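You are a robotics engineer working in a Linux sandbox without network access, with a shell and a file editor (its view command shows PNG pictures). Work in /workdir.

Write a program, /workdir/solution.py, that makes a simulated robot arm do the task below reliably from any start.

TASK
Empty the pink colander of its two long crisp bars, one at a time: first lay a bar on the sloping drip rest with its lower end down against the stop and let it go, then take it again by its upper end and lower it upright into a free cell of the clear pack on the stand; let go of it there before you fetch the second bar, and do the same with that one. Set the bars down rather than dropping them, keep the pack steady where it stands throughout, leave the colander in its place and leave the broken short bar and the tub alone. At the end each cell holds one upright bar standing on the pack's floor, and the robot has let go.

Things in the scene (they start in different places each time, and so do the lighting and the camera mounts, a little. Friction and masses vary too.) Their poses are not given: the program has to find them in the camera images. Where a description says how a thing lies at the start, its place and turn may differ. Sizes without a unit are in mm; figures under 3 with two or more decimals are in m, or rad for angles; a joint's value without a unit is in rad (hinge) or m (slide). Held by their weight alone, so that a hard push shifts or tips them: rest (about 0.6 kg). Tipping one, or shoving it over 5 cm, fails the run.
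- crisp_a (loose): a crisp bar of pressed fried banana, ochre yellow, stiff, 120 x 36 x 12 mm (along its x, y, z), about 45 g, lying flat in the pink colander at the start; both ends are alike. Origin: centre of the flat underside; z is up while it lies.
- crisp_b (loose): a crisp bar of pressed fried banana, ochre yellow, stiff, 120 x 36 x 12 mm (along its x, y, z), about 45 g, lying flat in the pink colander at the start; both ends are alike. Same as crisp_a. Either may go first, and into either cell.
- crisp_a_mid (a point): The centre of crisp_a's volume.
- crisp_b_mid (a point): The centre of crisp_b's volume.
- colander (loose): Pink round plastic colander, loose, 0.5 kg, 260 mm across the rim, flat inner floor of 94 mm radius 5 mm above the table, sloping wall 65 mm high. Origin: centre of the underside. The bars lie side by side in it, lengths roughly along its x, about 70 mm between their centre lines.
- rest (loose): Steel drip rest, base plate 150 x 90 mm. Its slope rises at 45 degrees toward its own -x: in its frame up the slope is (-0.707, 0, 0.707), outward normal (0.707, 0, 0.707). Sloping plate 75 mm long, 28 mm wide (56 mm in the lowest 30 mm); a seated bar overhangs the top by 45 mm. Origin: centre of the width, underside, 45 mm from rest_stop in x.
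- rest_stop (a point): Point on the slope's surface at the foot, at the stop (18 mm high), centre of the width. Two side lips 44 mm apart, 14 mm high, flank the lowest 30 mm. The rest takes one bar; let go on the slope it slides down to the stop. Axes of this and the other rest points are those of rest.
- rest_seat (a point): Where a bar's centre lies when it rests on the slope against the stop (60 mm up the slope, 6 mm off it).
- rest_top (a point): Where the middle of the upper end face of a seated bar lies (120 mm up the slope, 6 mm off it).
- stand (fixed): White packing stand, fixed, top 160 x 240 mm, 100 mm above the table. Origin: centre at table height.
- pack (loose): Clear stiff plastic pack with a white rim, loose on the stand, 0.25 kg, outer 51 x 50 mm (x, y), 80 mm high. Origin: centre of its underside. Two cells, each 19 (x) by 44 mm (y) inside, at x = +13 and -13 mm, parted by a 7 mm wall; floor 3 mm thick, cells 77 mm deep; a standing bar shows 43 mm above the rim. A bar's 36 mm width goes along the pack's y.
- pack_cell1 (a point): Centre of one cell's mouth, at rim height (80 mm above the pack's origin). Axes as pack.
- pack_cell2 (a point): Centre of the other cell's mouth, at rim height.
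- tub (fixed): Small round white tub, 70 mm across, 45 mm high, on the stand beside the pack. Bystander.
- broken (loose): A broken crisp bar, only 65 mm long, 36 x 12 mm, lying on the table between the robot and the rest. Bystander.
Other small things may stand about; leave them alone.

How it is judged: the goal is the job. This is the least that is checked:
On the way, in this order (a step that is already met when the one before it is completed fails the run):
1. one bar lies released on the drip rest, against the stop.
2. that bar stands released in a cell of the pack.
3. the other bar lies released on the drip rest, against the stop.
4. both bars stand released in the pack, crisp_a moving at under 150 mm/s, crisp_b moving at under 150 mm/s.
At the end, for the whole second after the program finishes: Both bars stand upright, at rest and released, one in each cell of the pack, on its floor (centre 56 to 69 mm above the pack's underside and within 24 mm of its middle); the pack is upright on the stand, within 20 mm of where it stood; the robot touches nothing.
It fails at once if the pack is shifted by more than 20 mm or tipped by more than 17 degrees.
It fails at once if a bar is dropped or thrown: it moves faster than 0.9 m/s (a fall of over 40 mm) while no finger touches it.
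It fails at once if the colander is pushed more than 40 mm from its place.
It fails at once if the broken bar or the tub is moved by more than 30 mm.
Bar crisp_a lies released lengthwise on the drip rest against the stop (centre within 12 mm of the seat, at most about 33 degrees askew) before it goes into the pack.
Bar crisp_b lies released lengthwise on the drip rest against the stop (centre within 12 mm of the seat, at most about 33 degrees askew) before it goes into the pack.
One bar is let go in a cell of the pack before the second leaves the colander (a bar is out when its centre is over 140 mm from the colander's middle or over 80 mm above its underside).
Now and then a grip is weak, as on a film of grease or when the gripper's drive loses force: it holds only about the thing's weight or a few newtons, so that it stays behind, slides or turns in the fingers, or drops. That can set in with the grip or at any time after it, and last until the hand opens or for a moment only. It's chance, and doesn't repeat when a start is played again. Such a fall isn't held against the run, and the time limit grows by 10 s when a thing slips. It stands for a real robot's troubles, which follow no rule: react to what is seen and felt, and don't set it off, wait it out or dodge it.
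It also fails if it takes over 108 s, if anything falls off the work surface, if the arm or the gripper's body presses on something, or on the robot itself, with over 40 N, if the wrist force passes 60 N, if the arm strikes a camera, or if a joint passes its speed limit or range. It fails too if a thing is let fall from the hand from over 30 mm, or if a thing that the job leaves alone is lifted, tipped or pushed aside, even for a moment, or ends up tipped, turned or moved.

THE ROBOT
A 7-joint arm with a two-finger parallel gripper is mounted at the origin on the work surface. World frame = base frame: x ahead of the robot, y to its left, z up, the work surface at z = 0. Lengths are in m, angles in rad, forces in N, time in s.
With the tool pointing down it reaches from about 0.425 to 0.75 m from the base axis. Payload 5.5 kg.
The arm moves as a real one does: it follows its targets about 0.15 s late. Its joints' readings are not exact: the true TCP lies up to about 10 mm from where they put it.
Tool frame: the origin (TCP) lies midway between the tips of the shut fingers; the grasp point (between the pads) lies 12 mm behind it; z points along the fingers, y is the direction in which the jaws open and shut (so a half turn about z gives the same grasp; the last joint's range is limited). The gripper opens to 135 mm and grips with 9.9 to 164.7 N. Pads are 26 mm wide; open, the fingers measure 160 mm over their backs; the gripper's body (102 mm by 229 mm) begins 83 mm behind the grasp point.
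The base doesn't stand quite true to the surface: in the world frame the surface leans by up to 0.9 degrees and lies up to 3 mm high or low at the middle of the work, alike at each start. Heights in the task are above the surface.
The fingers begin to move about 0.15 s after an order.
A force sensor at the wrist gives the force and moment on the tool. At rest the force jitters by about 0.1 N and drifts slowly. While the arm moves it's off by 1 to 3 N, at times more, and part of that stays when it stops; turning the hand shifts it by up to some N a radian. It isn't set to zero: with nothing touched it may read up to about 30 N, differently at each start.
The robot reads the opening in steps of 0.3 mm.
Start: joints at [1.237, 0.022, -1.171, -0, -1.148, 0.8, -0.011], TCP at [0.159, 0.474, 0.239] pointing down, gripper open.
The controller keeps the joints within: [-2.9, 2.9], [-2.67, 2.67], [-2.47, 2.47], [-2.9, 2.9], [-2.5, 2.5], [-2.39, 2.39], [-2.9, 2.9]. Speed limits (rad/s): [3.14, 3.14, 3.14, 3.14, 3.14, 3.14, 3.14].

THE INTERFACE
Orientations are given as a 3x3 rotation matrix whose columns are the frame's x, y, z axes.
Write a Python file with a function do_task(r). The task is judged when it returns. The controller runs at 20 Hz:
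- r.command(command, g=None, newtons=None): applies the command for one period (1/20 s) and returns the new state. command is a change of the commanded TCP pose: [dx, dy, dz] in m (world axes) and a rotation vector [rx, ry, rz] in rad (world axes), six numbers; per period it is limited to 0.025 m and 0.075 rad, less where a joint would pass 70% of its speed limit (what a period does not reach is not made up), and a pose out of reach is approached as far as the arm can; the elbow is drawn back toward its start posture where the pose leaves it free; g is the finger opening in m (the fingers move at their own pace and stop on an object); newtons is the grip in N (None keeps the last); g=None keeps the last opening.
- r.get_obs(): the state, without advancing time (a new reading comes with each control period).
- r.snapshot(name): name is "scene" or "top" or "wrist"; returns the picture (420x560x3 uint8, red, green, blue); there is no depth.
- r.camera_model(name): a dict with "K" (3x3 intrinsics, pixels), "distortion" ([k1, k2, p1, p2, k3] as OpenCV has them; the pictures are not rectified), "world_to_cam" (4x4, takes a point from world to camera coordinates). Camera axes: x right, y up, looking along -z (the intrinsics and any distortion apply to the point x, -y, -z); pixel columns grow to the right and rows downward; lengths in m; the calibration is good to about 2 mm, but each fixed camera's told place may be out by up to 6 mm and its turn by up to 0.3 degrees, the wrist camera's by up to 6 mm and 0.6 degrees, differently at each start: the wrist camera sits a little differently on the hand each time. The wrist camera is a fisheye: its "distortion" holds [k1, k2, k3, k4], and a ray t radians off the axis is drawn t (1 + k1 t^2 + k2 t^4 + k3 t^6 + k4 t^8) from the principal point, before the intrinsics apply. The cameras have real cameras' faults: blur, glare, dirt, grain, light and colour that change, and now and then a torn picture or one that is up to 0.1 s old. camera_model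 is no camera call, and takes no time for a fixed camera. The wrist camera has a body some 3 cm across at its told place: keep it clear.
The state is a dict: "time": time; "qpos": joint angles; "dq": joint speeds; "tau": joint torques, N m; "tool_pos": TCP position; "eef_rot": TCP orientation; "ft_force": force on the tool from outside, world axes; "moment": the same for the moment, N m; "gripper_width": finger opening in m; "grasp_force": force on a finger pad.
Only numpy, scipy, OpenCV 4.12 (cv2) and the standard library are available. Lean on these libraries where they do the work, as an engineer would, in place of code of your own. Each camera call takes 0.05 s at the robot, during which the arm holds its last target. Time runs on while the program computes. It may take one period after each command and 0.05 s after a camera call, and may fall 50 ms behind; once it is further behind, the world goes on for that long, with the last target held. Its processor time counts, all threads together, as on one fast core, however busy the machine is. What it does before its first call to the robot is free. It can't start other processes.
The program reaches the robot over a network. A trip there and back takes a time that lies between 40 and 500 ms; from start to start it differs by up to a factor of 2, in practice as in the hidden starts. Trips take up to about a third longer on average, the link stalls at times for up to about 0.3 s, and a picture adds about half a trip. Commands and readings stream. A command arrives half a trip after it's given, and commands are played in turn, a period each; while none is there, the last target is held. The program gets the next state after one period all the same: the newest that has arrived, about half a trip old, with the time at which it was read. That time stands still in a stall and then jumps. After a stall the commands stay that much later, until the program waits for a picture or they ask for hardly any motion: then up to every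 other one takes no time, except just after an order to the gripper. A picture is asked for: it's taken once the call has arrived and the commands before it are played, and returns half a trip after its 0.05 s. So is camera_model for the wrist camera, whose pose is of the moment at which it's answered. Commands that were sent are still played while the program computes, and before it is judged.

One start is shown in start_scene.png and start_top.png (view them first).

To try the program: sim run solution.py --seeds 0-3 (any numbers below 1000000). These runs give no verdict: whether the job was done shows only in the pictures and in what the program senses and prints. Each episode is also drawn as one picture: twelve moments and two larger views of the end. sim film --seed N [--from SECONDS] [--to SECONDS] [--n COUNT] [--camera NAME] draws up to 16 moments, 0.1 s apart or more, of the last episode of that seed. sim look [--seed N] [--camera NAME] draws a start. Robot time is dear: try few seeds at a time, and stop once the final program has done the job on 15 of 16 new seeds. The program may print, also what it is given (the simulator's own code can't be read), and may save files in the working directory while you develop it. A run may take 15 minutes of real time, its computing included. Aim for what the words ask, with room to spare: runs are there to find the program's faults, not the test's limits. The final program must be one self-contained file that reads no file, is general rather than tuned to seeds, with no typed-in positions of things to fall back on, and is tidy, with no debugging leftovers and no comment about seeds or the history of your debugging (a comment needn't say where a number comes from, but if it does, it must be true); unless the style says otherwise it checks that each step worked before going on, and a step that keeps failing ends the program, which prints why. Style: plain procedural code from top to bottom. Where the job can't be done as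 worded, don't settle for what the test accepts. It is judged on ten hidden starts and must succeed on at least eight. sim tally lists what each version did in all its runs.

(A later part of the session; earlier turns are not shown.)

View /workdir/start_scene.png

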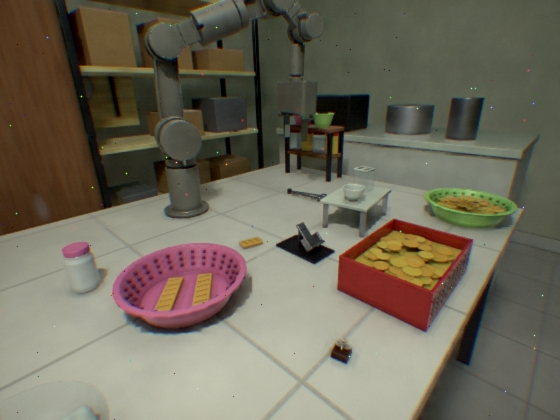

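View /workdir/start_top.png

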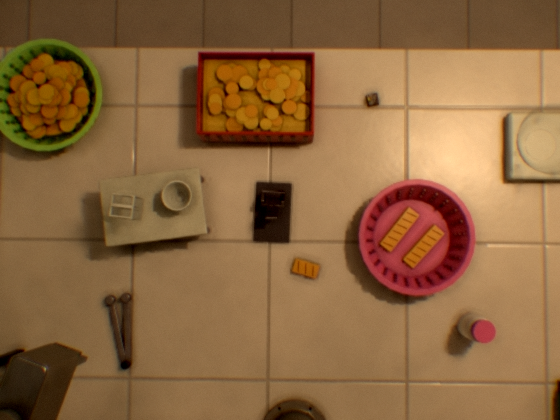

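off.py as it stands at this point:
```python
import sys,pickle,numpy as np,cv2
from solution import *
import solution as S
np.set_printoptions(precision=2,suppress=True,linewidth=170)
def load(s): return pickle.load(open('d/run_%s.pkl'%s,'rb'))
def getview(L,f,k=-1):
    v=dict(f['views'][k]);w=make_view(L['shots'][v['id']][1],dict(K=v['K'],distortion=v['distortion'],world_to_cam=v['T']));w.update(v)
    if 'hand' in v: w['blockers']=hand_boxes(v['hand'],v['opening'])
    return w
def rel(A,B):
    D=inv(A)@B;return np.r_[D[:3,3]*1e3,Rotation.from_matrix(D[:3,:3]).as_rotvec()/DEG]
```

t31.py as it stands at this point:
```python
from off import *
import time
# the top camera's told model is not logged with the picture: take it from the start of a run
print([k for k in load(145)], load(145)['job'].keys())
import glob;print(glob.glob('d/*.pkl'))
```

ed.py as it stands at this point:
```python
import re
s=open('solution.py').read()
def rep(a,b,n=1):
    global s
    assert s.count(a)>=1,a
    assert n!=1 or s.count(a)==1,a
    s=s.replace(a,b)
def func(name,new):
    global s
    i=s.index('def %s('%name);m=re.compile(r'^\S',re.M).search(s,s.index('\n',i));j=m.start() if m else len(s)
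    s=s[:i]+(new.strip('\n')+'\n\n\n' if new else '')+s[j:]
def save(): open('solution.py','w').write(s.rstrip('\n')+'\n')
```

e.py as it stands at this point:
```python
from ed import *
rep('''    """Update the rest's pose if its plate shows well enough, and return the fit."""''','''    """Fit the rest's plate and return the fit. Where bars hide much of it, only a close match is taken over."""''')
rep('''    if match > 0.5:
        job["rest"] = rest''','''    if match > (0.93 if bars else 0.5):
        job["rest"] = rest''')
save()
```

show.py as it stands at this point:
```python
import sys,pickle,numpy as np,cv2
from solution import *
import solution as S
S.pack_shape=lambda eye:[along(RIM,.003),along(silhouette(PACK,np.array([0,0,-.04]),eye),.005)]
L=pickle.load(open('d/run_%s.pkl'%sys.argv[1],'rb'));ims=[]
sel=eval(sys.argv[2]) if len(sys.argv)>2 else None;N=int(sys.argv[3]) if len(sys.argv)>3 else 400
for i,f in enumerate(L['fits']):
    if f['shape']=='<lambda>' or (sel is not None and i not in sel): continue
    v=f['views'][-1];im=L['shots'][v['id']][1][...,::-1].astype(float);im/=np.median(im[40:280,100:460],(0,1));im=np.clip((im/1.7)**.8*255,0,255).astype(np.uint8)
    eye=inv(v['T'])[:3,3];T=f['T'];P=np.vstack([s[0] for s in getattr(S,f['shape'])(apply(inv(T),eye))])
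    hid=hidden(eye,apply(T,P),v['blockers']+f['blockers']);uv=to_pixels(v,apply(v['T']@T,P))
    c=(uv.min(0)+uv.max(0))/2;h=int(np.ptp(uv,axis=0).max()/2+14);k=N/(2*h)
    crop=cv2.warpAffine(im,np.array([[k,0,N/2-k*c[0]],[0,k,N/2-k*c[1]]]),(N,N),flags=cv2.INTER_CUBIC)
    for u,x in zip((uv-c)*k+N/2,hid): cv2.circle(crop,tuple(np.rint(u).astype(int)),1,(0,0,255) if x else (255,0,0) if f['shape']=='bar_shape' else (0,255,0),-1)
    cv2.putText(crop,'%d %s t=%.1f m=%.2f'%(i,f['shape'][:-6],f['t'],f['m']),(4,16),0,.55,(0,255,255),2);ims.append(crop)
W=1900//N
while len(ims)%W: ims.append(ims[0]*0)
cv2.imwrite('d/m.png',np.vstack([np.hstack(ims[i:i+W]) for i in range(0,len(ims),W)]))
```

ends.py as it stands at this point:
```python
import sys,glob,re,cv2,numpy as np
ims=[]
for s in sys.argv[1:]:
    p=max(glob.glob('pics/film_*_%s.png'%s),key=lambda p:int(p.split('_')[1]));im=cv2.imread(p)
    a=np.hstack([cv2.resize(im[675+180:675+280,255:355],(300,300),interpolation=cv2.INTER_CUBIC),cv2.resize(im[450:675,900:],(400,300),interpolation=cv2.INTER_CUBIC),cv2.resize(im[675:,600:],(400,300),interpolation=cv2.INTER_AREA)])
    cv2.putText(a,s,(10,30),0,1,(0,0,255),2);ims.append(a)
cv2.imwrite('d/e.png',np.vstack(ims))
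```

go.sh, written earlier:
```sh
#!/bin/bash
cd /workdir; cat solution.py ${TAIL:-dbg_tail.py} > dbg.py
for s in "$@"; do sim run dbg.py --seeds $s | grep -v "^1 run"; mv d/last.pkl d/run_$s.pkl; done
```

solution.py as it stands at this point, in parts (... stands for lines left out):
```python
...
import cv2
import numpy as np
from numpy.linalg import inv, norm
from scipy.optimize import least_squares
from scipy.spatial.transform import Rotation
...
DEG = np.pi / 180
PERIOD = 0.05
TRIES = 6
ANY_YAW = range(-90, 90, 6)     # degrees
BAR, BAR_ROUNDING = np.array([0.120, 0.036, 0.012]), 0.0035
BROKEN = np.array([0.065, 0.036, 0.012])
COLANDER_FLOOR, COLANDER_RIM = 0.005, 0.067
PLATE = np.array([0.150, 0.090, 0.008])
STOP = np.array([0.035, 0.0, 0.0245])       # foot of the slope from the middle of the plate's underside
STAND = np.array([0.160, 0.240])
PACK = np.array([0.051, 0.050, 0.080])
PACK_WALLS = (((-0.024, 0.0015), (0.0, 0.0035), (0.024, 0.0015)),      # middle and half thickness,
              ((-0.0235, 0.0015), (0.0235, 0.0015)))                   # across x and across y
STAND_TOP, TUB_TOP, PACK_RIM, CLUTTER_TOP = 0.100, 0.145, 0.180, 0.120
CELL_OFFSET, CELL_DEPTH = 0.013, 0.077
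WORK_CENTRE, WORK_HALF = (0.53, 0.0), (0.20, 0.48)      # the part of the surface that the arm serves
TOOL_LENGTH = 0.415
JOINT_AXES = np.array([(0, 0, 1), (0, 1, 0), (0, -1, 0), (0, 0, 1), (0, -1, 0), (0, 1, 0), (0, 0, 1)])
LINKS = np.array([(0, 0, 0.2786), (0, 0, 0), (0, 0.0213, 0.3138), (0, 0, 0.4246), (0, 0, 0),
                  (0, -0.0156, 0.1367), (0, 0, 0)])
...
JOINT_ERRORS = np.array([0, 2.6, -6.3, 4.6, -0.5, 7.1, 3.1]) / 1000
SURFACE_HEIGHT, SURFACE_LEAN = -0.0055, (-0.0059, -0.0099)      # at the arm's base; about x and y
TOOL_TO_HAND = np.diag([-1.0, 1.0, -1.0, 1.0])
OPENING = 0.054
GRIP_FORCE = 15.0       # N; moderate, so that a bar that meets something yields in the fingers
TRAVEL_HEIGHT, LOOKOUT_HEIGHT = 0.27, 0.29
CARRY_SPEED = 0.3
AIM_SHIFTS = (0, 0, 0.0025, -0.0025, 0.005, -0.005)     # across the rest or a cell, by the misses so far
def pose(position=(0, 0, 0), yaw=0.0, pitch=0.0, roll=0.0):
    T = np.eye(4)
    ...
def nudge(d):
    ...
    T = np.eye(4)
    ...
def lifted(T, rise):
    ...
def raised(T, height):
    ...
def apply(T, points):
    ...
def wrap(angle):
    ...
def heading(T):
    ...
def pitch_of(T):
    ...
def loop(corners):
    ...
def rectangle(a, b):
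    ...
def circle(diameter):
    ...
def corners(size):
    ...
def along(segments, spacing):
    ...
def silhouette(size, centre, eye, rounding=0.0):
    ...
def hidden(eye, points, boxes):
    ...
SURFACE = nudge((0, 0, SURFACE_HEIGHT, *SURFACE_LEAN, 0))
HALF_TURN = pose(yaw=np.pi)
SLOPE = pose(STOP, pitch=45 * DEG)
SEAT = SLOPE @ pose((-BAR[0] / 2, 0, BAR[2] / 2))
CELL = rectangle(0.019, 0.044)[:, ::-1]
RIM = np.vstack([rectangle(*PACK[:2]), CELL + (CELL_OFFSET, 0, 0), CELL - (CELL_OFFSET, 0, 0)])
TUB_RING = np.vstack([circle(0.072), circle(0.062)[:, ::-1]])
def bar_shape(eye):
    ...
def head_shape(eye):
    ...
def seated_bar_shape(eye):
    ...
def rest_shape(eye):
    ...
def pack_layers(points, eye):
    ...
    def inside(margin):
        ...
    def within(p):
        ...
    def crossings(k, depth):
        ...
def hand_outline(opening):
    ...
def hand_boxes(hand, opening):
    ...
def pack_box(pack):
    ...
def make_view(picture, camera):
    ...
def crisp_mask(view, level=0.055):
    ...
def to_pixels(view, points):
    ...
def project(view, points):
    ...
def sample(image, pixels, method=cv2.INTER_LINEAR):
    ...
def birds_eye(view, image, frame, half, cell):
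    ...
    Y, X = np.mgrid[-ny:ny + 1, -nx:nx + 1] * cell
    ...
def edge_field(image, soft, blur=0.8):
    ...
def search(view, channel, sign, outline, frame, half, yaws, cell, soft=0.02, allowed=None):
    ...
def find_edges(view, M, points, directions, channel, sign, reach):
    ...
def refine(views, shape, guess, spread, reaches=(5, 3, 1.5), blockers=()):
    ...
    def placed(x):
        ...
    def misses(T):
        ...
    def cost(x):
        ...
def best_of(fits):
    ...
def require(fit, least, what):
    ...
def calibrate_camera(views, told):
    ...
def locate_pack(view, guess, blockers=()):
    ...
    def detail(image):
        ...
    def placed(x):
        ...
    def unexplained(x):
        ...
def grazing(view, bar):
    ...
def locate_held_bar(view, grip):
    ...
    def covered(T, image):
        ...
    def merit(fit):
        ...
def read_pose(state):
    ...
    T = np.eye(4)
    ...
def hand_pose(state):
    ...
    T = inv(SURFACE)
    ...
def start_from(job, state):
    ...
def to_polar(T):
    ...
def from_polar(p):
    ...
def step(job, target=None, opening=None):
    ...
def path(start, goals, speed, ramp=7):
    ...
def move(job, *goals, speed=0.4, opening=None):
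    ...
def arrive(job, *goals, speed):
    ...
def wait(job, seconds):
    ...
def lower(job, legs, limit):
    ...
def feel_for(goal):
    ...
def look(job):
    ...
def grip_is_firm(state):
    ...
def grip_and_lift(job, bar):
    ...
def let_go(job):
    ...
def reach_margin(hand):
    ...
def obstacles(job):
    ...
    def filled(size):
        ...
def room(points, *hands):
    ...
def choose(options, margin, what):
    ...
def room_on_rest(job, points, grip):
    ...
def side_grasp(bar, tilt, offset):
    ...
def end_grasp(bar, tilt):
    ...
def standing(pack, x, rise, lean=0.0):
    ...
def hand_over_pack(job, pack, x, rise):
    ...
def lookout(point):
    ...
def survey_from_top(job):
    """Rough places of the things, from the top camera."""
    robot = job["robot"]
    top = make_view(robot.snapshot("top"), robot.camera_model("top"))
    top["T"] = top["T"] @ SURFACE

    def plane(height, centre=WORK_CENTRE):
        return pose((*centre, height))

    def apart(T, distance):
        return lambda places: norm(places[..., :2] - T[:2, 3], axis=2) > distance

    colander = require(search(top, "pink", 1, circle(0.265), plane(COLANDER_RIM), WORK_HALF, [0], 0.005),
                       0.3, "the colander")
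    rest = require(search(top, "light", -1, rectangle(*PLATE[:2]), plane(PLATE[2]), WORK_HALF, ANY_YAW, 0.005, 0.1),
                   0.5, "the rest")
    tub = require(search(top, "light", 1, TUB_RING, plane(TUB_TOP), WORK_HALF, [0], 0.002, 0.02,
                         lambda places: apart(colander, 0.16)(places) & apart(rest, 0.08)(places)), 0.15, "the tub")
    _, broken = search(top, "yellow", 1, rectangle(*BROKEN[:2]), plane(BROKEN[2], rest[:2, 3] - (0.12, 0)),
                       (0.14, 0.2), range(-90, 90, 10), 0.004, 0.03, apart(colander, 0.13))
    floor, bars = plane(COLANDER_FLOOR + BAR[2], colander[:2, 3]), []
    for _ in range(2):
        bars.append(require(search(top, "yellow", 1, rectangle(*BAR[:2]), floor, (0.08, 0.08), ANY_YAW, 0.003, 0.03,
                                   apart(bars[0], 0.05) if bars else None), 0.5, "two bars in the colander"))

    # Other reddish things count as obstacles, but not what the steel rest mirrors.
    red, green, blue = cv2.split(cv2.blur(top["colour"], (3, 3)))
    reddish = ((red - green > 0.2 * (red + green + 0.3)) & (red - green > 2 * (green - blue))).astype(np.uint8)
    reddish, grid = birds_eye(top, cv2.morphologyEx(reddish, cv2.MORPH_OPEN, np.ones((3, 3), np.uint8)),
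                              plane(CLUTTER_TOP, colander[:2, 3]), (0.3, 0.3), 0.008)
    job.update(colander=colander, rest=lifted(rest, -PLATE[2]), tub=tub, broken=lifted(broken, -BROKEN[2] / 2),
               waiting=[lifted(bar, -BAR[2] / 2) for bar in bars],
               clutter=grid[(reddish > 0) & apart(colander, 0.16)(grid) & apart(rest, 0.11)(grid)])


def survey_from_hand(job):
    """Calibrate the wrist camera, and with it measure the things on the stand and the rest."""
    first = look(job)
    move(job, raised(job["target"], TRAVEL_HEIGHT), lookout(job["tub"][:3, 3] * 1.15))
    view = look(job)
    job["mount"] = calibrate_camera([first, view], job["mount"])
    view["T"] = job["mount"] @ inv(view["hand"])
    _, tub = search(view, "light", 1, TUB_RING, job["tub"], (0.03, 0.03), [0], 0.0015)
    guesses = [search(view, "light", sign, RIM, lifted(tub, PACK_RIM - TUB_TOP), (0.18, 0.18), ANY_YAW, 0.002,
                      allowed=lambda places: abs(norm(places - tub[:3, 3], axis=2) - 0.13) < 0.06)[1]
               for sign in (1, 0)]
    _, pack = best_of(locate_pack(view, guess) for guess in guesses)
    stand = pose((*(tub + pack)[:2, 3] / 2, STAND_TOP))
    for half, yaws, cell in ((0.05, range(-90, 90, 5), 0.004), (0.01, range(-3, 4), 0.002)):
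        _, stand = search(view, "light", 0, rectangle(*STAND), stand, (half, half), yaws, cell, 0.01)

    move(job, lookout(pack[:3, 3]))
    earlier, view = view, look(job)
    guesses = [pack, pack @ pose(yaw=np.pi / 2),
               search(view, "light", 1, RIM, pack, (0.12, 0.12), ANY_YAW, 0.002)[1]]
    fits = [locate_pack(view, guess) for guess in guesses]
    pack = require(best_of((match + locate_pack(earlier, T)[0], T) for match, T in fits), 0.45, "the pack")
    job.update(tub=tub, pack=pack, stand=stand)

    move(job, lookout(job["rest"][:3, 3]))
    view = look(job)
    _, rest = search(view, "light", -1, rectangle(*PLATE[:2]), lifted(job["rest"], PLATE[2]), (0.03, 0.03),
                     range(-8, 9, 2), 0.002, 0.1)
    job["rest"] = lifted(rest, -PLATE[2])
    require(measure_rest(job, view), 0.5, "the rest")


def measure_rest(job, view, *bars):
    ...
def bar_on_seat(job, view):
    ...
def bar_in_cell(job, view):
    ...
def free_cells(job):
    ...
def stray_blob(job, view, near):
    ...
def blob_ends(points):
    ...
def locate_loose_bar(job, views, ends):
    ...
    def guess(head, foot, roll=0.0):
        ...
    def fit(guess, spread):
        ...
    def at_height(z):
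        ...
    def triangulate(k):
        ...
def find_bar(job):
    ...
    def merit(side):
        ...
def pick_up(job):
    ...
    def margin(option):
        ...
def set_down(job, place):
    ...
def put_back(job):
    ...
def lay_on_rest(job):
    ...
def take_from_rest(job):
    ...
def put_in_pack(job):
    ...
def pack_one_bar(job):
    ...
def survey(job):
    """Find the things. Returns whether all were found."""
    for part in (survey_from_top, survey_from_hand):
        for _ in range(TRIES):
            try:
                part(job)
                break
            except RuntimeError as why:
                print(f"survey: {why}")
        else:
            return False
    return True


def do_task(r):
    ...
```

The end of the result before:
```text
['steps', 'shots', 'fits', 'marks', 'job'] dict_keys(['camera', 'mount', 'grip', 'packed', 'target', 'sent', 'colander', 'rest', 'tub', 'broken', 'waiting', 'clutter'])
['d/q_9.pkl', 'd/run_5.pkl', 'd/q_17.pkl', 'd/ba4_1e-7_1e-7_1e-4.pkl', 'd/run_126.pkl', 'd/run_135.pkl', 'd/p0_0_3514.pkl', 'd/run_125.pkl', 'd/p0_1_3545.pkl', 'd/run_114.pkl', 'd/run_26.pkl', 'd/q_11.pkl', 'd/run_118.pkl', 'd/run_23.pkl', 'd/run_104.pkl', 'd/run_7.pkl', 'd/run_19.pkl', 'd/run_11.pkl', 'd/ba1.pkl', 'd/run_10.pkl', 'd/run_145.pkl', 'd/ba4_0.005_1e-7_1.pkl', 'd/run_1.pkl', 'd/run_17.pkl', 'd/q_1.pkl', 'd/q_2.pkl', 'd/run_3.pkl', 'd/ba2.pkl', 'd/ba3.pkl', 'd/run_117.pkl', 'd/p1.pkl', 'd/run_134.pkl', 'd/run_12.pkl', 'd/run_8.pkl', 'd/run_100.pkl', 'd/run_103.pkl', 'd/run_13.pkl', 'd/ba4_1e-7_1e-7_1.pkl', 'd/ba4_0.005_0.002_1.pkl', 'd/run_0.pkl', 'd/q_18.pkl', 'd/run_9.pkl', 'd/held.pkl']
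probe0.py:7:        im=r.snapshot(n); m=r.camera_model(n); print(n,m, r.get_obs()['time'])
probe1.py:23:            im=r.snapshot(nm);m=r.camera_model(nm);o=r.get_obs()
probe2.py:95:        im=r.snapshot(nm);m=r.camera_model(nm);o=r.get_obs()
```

```bash
cd /workdir && cat > t31.py <<'X'
from off import *
import time
Q=pickle.load(open('d/q_1.pkl','rb'))
def find(o):
    if isinstance(o,dict):
        if 'distortion' in o and len(o['distortion'])==5 and abs(o['world_to_cam'][2,2])>.9: return o
        o=list(o.values())
    if isinstance(o,(list,tuple)):
        for x in o:
            r=find(x)
            if r is not None: return r
CAM=find(Q)
def topview(L):
    job=L['job'];top=make_view(L['shots'][0][1],CAM);top['T']=top['T']@SURFACE
    c=search(top,'pink',1,circle(.265),job['colander'],(.12,.12),[0],.003)[1]
    t=search(top,'light',1,TUB_RING,pose((c-job['colander'])[:3,3])@job['tub'],(.06,.06),[0],.002)[1]
    a=np.angle(((t-c)[:2,3]@(1,1j))/((job['tub']-job['colander'])[:2,3]@(1,1j)))
    top['T']=top['T']@t@pose(yaw=a)@inv(job['tub']);return top
if __name__=='__main__':
  for s in (145,118,117,126,125,134,135,7,12,13,19,10,26,100,104,103,23,114,1,9,11,5,8):
    L=load(s);job=L['job'];top=topview(L);fs=[f for f in L['fits'] if f['by']=='pack'];v=getview(L,fs[0]);t0=time.process_time()
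    _,tub=search(v,'light',1,TUB_RING,job['tub'],(.03,.03),[0],.0015);top['T']=top['T']@job['tub']@inv(tub)
    out=str(s)
    for sign in (1,0):
        sc,g=search(top,'light',sign,RIM,lifted(tub,PACK_RIM-TUB_TOP),(.18,.18),ANY_YAW,.002,allowed=lambda p:abs(norm(p-tub[:3,3],axis=2)-.13)<.06)
        m,T=best_of(locate_pack(top,x) for x in (g,g@pose(yaw=np.pi/2)));m2,T2=locate_pack(v,T)
        true=max(fs[2:5],key=lambda f:f['m'])['T'] if s!=145 else T2;e=rel(true,T);e[5]=(heading(T)-heading(true))/DEG;e[5]=(e[5]+90)%180-90
        out+=' | sign %d top %.2f wrist %.2f err %s'%(sign,m,m2,np.round(e[[0,1,5]],1).tolist())
    print(out,'%.2fs'%(time.process_time()-t0))
X
python3 t31.py
```

```text
145 | sign 1 top 0.51 wrist 0.28 err [0.5, 2.9, 0.2] | sign 0 top 0.50 wrist 0.28 err [0.6, 2.9, 0.1] 2.88s
118 | sign 1 top 0.44 wrist 0.53 err [2.3, -0.9, -2.8] | sign 0 top 0.46 wrist 0.53 err [2.3, -2.2, -2.9] 3.41s
117 | sign 1 top 0.50 wrist 0.65 err [2.1, 0.1, -0.4] | sign 0 top 0.50 wrist 0.65 err [2.0, 0.2, -0.3] 3.30s
126 | sign 1 top 0.59 wrist 0.52 err [-1.8, -2.6, -1.4] | sign 0 top 0.59 wrist 0.52 err [-1.8, -2.7, -1.1] 3.13s
125 | sign 1 top 0.56 wrist 0.70 err [-4.5, 0.4, 0.4] | sign 0 top 0.56 wrist 0.70 err [-4.6, 0.4, 0.3] 2.85s
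134 | sign 1 top 0.44 wrist 0.61 err [0.6, -0.5, 0.1] | sign 0 top 0.43 wrist 0.61 err [0.9, -0.6, 0.1] 2.67s
135 | sign 1 top 0.57 wrist 0.54 err [1.6, -1.4, 0.4] | sign 0 top 0.57 wrist 0.54 err [1.6, -1.3, 0.5] 2.86s
7 | sign 1 top 0.55 wrist 0.47 err [0.0, -1.9, 0.0] | sign 0 top 0.27 wrist 0.15 err [24.5, -2.7, -1.5] 2.96s
12 | sign 1 top 0.47 wrist 0.47 err [0.0, 0.7, 0.8] | sign 0 top 0.47 wrist 0.47 err [0.0, 0.7, 0.8] 2.90s
13 | sign 1 top 0.51 wrist 0.51 err [0.9, -3.2, 0.0] | sign 0 top 0.51 wrist 0.52 err [1.0, -3.3, -0.1] 2.98s
19 | sign 1 top 0.51 wrist 0.54 err [0.2, 1.1, 0.7] | sign 0 top 0.47 wrist 0.54 err [0.2, 1.1, 0.3] 2.97s
10 | sign 1 top 0.66 wrist 0.60 err [4.3, -2.0, -0.1] | sign 0 top 0.65 wrist 0.59 err [4.2, -1.6, -0.2] 2.97s
26 | sign 1 top 0.65 wrist 0.52 err [2.1, -1.4, 0.8] | sign 0 top 0.66 wrist 0.52 err [2.1, -1.2, 1.3] 2.99s
100 | sign 1 top 0.44 wrist 0.45 err [1.0, -2.7, 1.2] | sign 0 top 0.44 wrist 0.45 err [1.0, -2.7, 1.2] 2.60s
104 | sign 1 top 0.32 wrist 0.50 err [-2.7, 2.6, 0.2] | sign 0 top 0.31 wrist 0.49 err [-2.8, 3.0, 0.8] 2.87s
103 | sign 1 top 0.60 wrist 0.55 err [0.4, -4.3, -0.0] | sign 0 top 0.30 wrist 0.28 err [-24.3, -2.6, -0.6] 2.70s
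23 | sign 1 top 0.66 wrist 0.54 err [2.1, -2.7, -0.9] | sign 0 top 0.64 wrist 0.54 err [2.1, -2.7, -1.0] 2.89s
114 | sign 1 top 0.39 wrist 0.46 err [0.4, -0.2, -1.4] | sign 0 top 0.40 wrist 0.46 err [0.6, -0.3, -1.6] 2.84s
1 | sign 1 top 0.24 wrist 0.02 err [249.5, -66.6, -6.6] | sign 0 top 0.40 wrist 0.60 err [2.2, 3.2, -0.1] 2.68s
9 | sign 1 top 0.54 wrist 0.52 err [1.5, -4.9, 0.4] | sign 0 top 0.53 wrist 0.52 err [1.5, -4.6, 0.4] 2.87s
11 | sign 1 top 0.19 wrist 0.14 err [23.3, 1.9, 5.8] | sign 0 top 0.54 wrist 0.56 err [-1.0, -1.5, 0.3] 2.70s
5 | sign 1 top 0.50 wrist 0.54 err [0.6, -2.9, -0.7] | sign 0 top 0.30 wrist 0.21 err [-24.8, -2.9, 0.2] 2.71s
8 | sign 1 top 0.51 wrist 0.52 err [-0.9, -1.4, 0.4] | sign 0 top 0.51 wrist 0.52 err [-1.0, -1.3, -0.0] 2.81s
```

```bash
cd /workdir && cat > e.py <<'X'
from ed import *
rep('''               waiting=[lifted(bar, -BAR[2] / 2) for bar in bars],
''','''               waiting=[lifted(bar, -BAR[2] / 2) for bar in bars], top=top,
''')
func('survey_from_hand','''def pack_in_views(top, views, guess):
    """(sum of the matches in the top view and the wrist views, pose in the clearest wrist view)."""
    fits = [locate_pack(view, guess) for view in views]
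    return locate_pack(top, guess)[0] + sum(match for match, _ in fits), best_of(fits)[1]


def survey_from_hand(job):
    """Calibrate the wrist camera, and with it measure the things on the stand and the rest."""
    first = look(job)
    move(job, raised(job["target"], TRAVEL_HEIGHT), lookout(job["tub"][:3, 3] * 1.15))
    view = look(job)
    job["mount"] = calibrate_camera([first, view], job["mount"])
    view["T"] = job["mount"] @ inv(view["hand"])
    _, tub = search(view, "light", 1, TUB_RING, job["tub"], (0.03, 0.03), [0], 0.0015)

    # The arm's shadow can dim the clear pack, so the top view, lined up on the tub, has a say as well.
    top = dict(job["top"], T=job["top"]["T"] @ job["tub"] @ inv(tub))
    guesses = [search(source, "light", sign, RIM, lifted(tub, PACK_RIM - TUB_TOP), (0.18, 0.18), ANY_YAW, 0.002,
                      allowed=lambda places: abs(norm(places - tub[:3, 3], axis=2) - 0.13) < 0.06)[1]
               for source in (top, view) for sign in (1, 0)]
    _, pack = best_of(pack_in_views(top, [view], guess) for guess in guesses)
    move(job, lookout(pack[:3, 3]))
    views = [view, look(job)]
    pack = require(best_of(pack_in_views(top, views, pack @ pose(yaw=turn)) for turn in (0, np.pi / 2)),
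                   0.65, "the pack")
    stand = pose((*(tub + pack)[:2, 3] / 2, STAND_TOP))
    for half, yaws, cell in ((0.05, range(-90, 90, 5), 0.004), (0.01, range(-3, 4), 0.002)):
        _, stand = search(view, "light", 0, rectangle(*STAND), stand, (half, half), yaws, cell, 0.01)
    job.update(top=top, tub=tub, pack=pack, stand=stand)

    move(job, lookout(job["rest"][:3, 3]))
    view = look(job)
    _, rest = search(view, "light", -1, rectangle(*PLATE[:2]), lifted(job["rest"], PLATE[2]), (0.03, 0.03),
                     range(-8, 9, 2), 0.002, 0.1)
    job["rest"] = lifted(rest, -PLATE[2])
    require(measure_rest(job, view), 0.5, "the rest")
''')
save()
X
python3 e.py; awk 'length>120{print FILENAME": "FNR": "length}' solution.py; ./go.sh 145;  python3 show.py 145 "[i for i,f in enumerate(L['fits']) if f['by'] in('pack','bar_in_cell') and f['views'][0]['id']>2]" 380; python3 - <<'X'
from off import *
L=load(145)
for f in L['fits']:
    if f['by']=='pack': print(f['views'][0]['id'],'%.2f'%f['m'],f['T'][:2,3]*1e3,'%.1f'%(heading(f['T'])/DEG))
X
```

View /workdir/d/m.png

```text
seed 145: ran (70.09 s, 2.96 s of it while the program computed)
  peaks (forces smoothed over 0.04 s; joint_speed as a share of its limit): {'wrist_N': 10.02, 'joint_speed': 0.51}
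  printed:
      0.5 survey_from_top colander 0.87 rest 0.95 tub 0.54 two bars 0.93 two bars 0.92
     10.3 survey_from_hand fingers 0.97 pack 1.38 rest 1.00 rest [555.1 -45.7] -4 pack [ 441.3 -221.2]
     16.1 pick_up [room 12 tilt 22 off 0] bar 1.00
     22.8 lay_on_rest d[ 0.4  0.4  0.8 -0.  -0.1  0.3] held 0.94 <touch +2.3> seat[ 0.5 -1.4 -0.   0.3] rest[557.  -46.2] bar agai 1.00
     27.3 take_from_rest [room 54 tilt 38]
     38.8 put_in_pack d[ 0.  -0.3  1.2  0.  -0.1  0.5] held 0.90 pack 0.56 <touch -0.4> pack [ 441.2 -221.7]
     45.4 pick_up bar stan 1.00 [room 12 tilt 22 off 0] bar 1.00
     52.1 lay_on_rest d[ 0.6  0.3  1.  -0.   0.2  0.3] held 0.96 <touch +2.7> seat[-0.1 -3.  -0.   0.3] rest[558.5 -45.4] bar agai 1.00
     56.5 take_from_rest [room 53 tilt 38]
     68.1 put_in_pack d[-0.  -0.5  1.4  0.   0.1  0.1] held 0.88 pack 0.51 <touch -0.2> pack [ 440.  -221.2]
     68.7 both bars stand in the pack
     68.7 bar stan 1.00
seed 145 drawn, picture: /workdir/pics/film_94_145.png
2 0.31 [ 441.78 -222.14] 41.9
0 0.60 [ 442.45 -223.45] 42.2
2 0.28 [ 441.97 -222.42] 41.8
0 0.61 [ 442.58 -223.57] 42.2
2 0.17 [ 474.83 -416.06] -87.0
0 0.10 [ 483.02 -411.26] -89.8
2 0.08 [ 503.41 -152.71] -3.8
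0 0.03 [ 504.75 -161.74] -6.0
2 0.28 [ 441.84 -222.21] 41.9
3 0.49 [ 441.33 -221.17] 42.3
0 0.61 [ 442.59 -223.61] 42.3
2 0.18 [ 442.3  -222.26] 132.1
3 0.23 [ 440.75 -221.46] 131.5
0 0.32 [ 443.18 -223.37] 132.3
8 0.56 [ 441.22 -221.71] 42.3
13 0.51 [ 439.97 -221.23] 43.1
```

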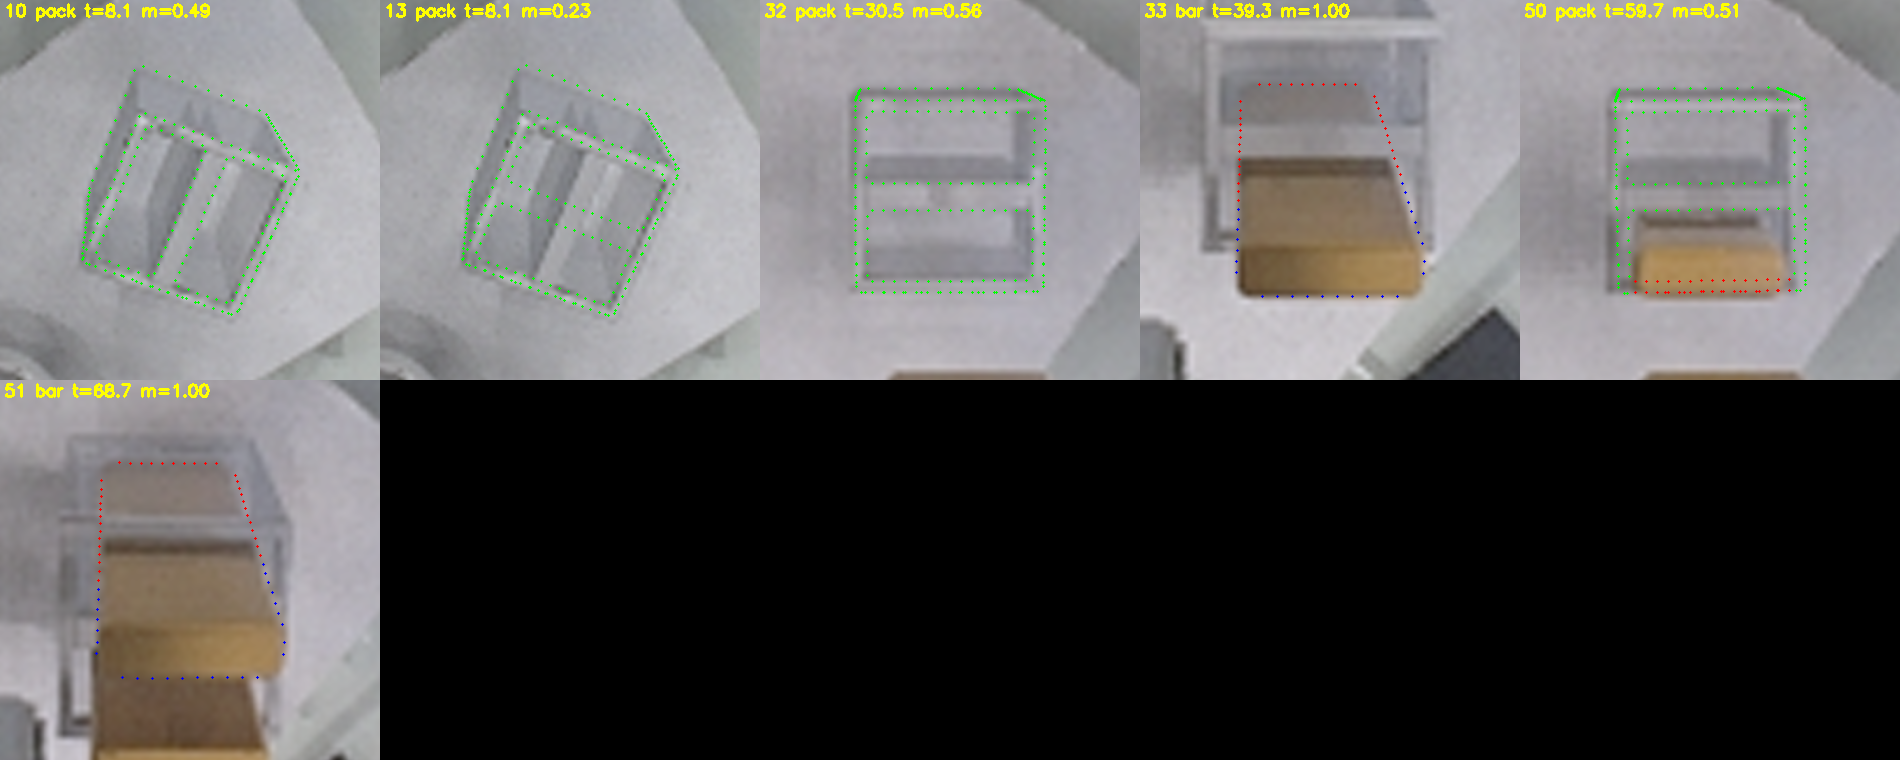

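```bash
cd /workdir && cp solution.py sol_v11.py; sim run solution.py --seeds 148-151 | grep -v drawn; python3 ends.py 148 149 150 151
```

View /workdir/d/e.png

```text
seed 148: ran (68.01 s, 3.11 s of it while the program computed)
  peaks (forces smoothed over 0.04 s; joint_speed as a share of its limit): {'wrist_N': 21.47, 'joint_speed': 0.63}
  printed:
    both bars stand in the pack
seed 149: ran (75.08 s, 3.01 s of it while the program computed)
  peaks (forces smoothed over 0.04 s; joint_speed as a share of its limit): {'wrist_N': 11.5, 'joint_speed': 0.61}
  printed:
    both bars stand in the pack
seed 150: ran (67.68 s, 2.89 s of it while the program computed)
  peaks (forces smoothed over 0.04 s; joint_speed as a share of its limit): {'wrist_N': 10.13, 'joint_speed': 0.51}
  printed:
    both bars stand in the pack
seed 151: ran (72.38 s, 3.04 s of it while the program computed)
  peaks (forces smoothed over 0.04 s; joint_speed as a share of its limit): {'wrist_N': 13.79, 'joint_speed': 0.52}
  printed:
    both bars stand in the pack
4 run
```

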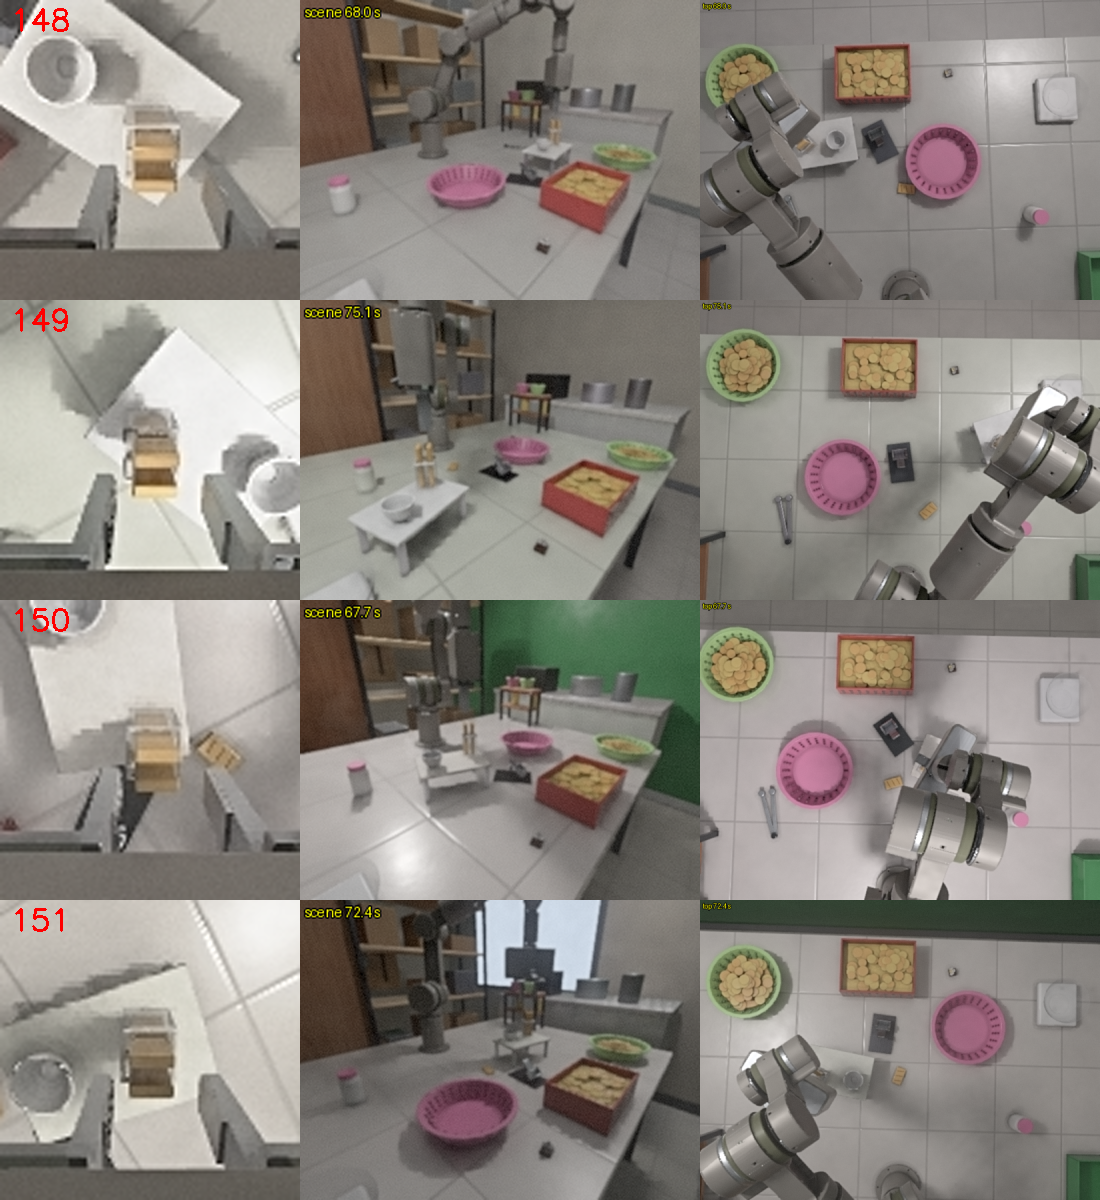

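```bash
cd /workdir && sim run solution.py --seeds 152-155 | grep -v drawn; python3 ends.py 152 153 154 155
```

View /workdir/d/e.png

```text
seed 152: ran (72.06 s, 3.13 s of it while the program computed)
  peaks (forces smoothed over 0.04 s; joint_speed as a share of its limit): {'wrist_N': 20.71, 'joint_speed': 0.62}
  printed:
    both bars stand in the pack
seed 153: ran (75.62 s, 3.02 s of it while the program computed)
  peaks (forces smoothed over 0.04 s; joint_speed as a share of its limit): {'wrist_N': 16.95, 'joint_speed': 0.52}
  printed:
    both bars stand in the pack
seed 154: ran (74.93 s, 2.95 s of it while the program computed)
  peaks (forces smoothed over 0.04 s; joint_speed as a share of its limit): {'wrist_N': 12.17, 'joint_speed': 0.49}
  printed:
    both bars stand in the pack
seed 155: ran (77.77 s, 3.12 s of it while the program computed)
  peaks (forces smoothed over 0.04 s; joint_speed as a share of its limit): {'wrist_N': 18.87, 'joint_speed': 0.55}
  printed:
    both bars stand in the pack
4 run
```

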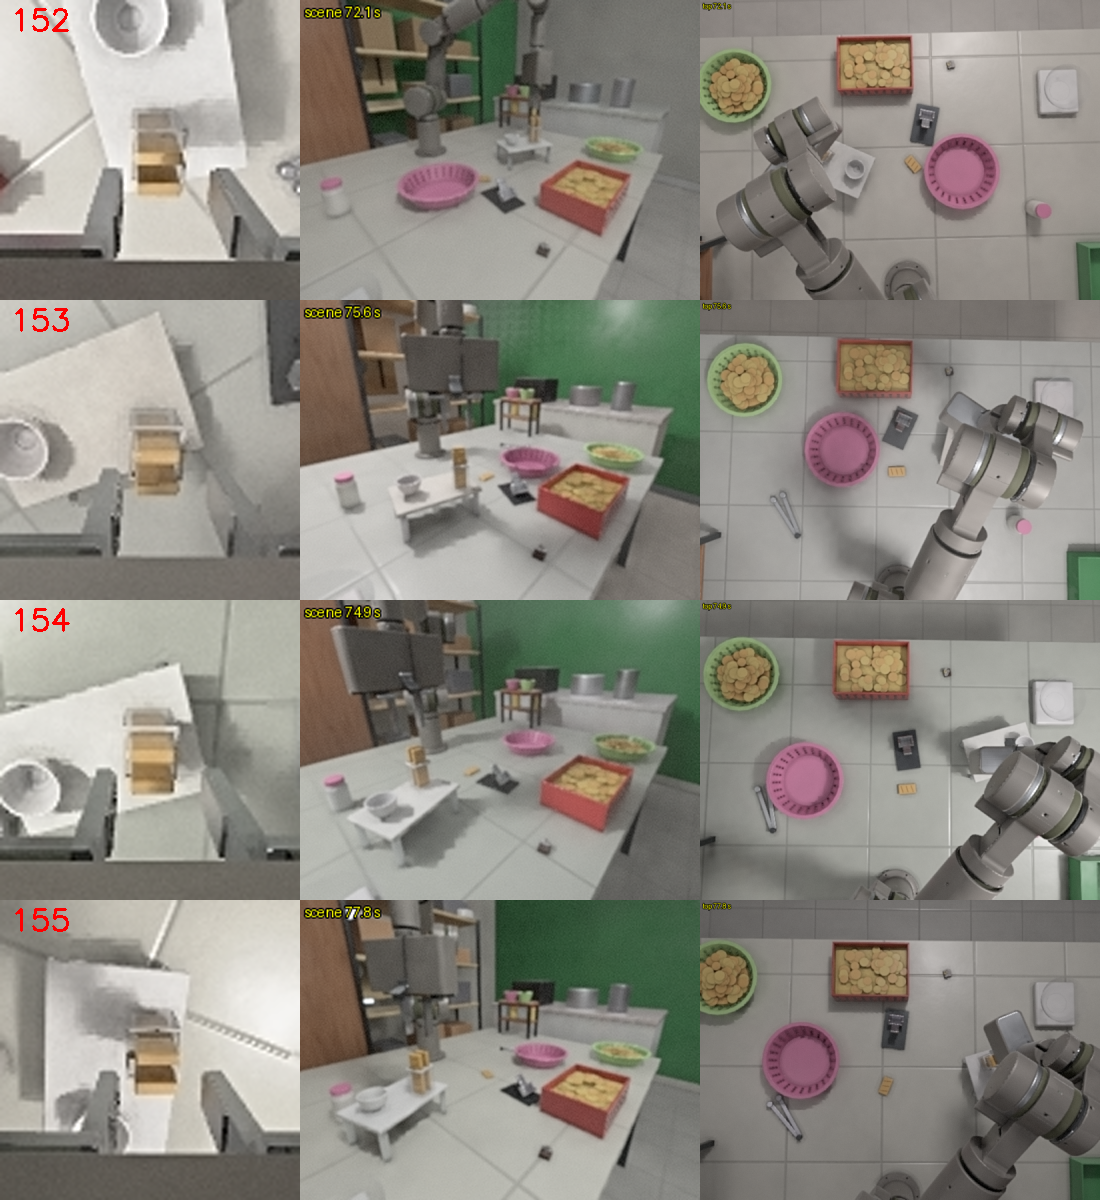

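```bash
cd /workdir && sim run solution.py --seeds 156-159 | grep -v drawn; python3 ends.py 156 157 158 159
```

View /workdir/d/e.png

```text
seed 156: ran (69.94 s, 3.08 s of it while the program computed)
  peaks (forces smoothed over 0.04 s; joint_speed as a share of its limit): {'wrist_N': 17.7, 'joint_speed': 0.46}
  printed:
    both bars stand in the pack
seed 157: ran (79.12 s, 3.13 s of it while the program computed)
  peaks (forces smoothed over 0.04 s; joint_speed as a share of its limit): {'wrist_N': 20.19, 'joint_speed': 0.61}
  printed:
    both bars stand in the pack
seed 158: ran (81.62 s, 3.11 s of it while the program computed)
  peaks (forces smoothed over 0.04 s; joint_speed as a share of its limit): {'wrist_N': 17.13, 'joint_speed': 0.62}
  printed:
    bar 2, on rest: the grip stays weak
    both bars stand in the pack
seed 159: ran (72.47 s, 3.04 s of it while the program computed)
  peaks (forces smoothed over 0.04 s; joint_speed as a share of its limit): {'wrist_N': 19.81, 'joint_speed': 0.5}
  printed:
    both bars stand in the pack
4 run
```

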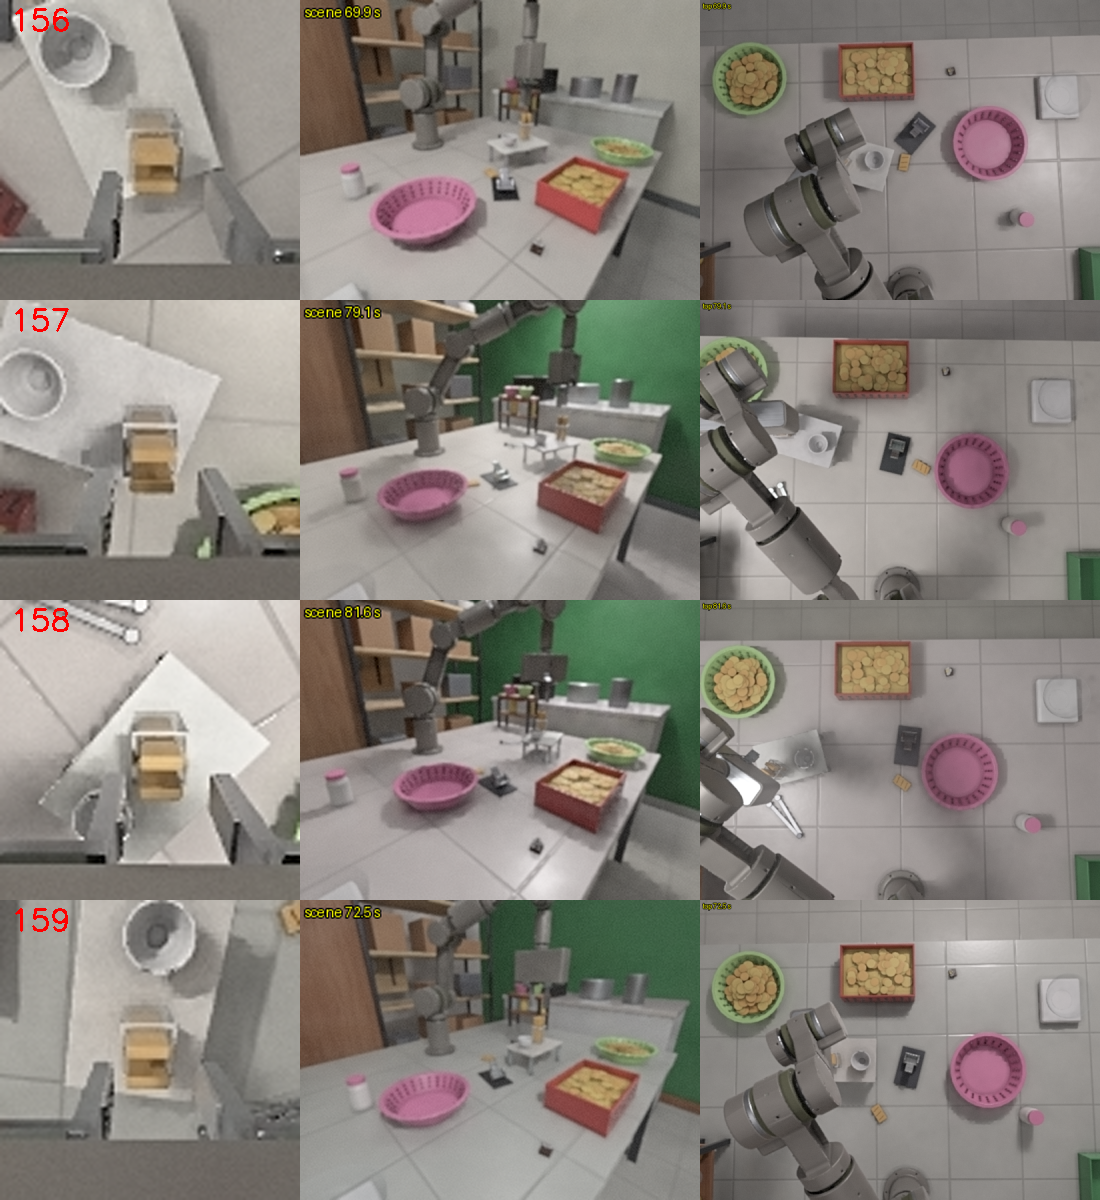

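```bash
cd /workdir && sim run solution.py --seeds 160-163 | grep -v drawn; python3 ends.py 160 161 162 163; sim tally | tail -22; cmp solution.py sol_v11.py && echo unchanged
```

View /workdir/d/e.png

```text
seed 160: ran (81.83 s, 3.29 s of it while the program computed)
  peaks (forces smoothed over 0.04 s; joint_speed as a share of its limit): {'wrist_N': 7.12, 'joint_speed': 0.56}
  printed:
    bar 1, lying: the bar slipped out of the fingers
    both bars stand in the pack
seed 161: ran (76.02 s, 3.19 s of it while the program computed)
  peaks (forces smoothed over 0.04 s; joint_speed as a share of its limit): {'wrist_N': 19.87, 'joint_speed': 0.58}
  printed:
    both bars stand in the pack
seed 162: ran (70.77 s, 3.21 s of it while the program computed)
  peaks (forces smoothed over 0.04 s; joint_speed as a share of its limit): {'wrist_N': 17.44, 'joint_speed': 0.64}
  printed:
    both bars stand in the pack
seed 163: ran (73.24 s, 2.92 s of it while the program computed)
  peaks (forces smoothed over 0.04 s; joint_speed as a share of its limit): {'wrist_N': 17.61, 'joint_speed': 0.54}
  printed:
    both bars stand in the pack
4 run
versions 1-23: 54 runs
version 24, dbg.py: 1 runs, on seeds 117; peak wrist force 8 N, highest fall 0 mm, largest shift of a thing to be left alone 0 mm
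version 25, dbg.py: 1 runs, on seeds 118; peak wrist force 2 N, highest fall 0 mm, largest shift of a thing to be left alone 0 mm
version 26, solution.py: 9 runs, on seeds 117,120-127; peak wrist force 24 N, highest fall 0 mm, largest shift of a thing to be left alone 1 mm
version 27, dbg.py: 1 runs, on seeds 126; peak wrist force 22 N, highest fall 0 mm, largest shift of a thing to be left alone 1 mm
version 28, dbg.py: 2 runs, on seeds 125-126; peak wrist force 17 N, highest fall 0 mm, largest shift of a thing to be left alone 0 mm
version 29, solution.py: 8 runs, on seeds 128-135; peak wrist force 26 N, highest fall 0 mm, largest shift of a thing to be left alone 1 mm
version 30, dbg.py: 1 runs, on seeds 134; peak wrist force 16 N, highest fall 0 mm, largest shift of a thing to be left alone 0 mm
version 31, dbg.py: 1 runs, on seeds 135; peak wrist force 12 N, highest fall 0 mm, largest shift of a thing to be left alone 0 mm
version 32, solution.py: 14 runs, on seeds 134-147; peak wrist force 21 N, highest fall 0 mm, largest shift of a thing to be left alone 0 mm
version 33, dbg.py: 1 runs, on seeds 145; peak wrist force 2 N, highest fall 0 mm, largest shift of a thing to be left alone 0 mm
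version 34, dbg.py: 1 runs, on seeds 145; peak wrist force 10 N, highest fall 0 mm, largest shift of a thing to be left alone 0 mm
version 35, solution.py as it stands: 16 runs, on seeds 148-163; peak wrist force 22 N, highest fall 0 mm, largest shift of a thing to be left alone 0 mm
unchanged
```

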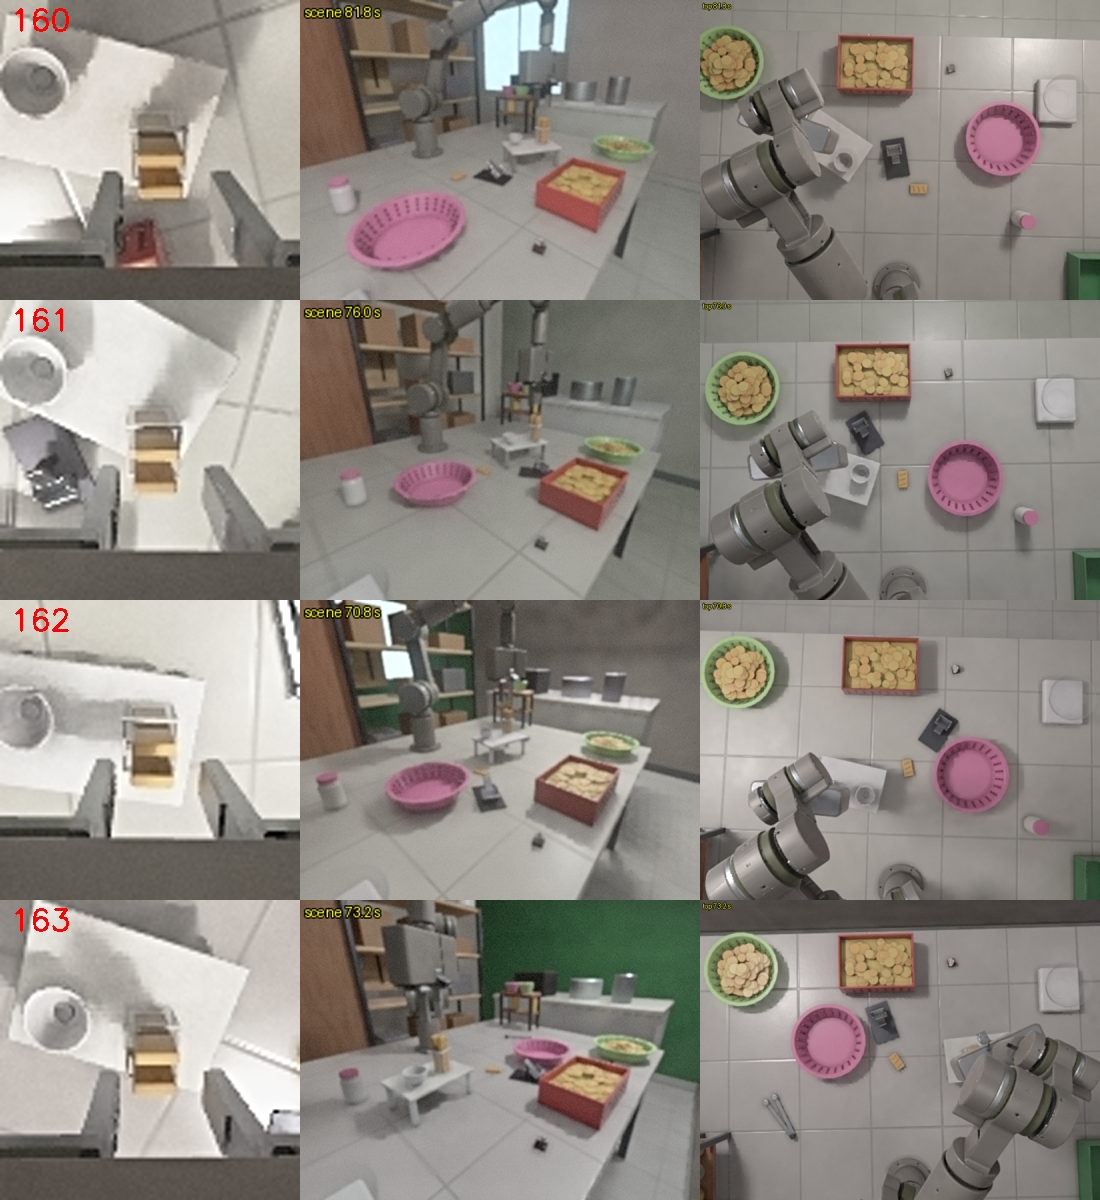

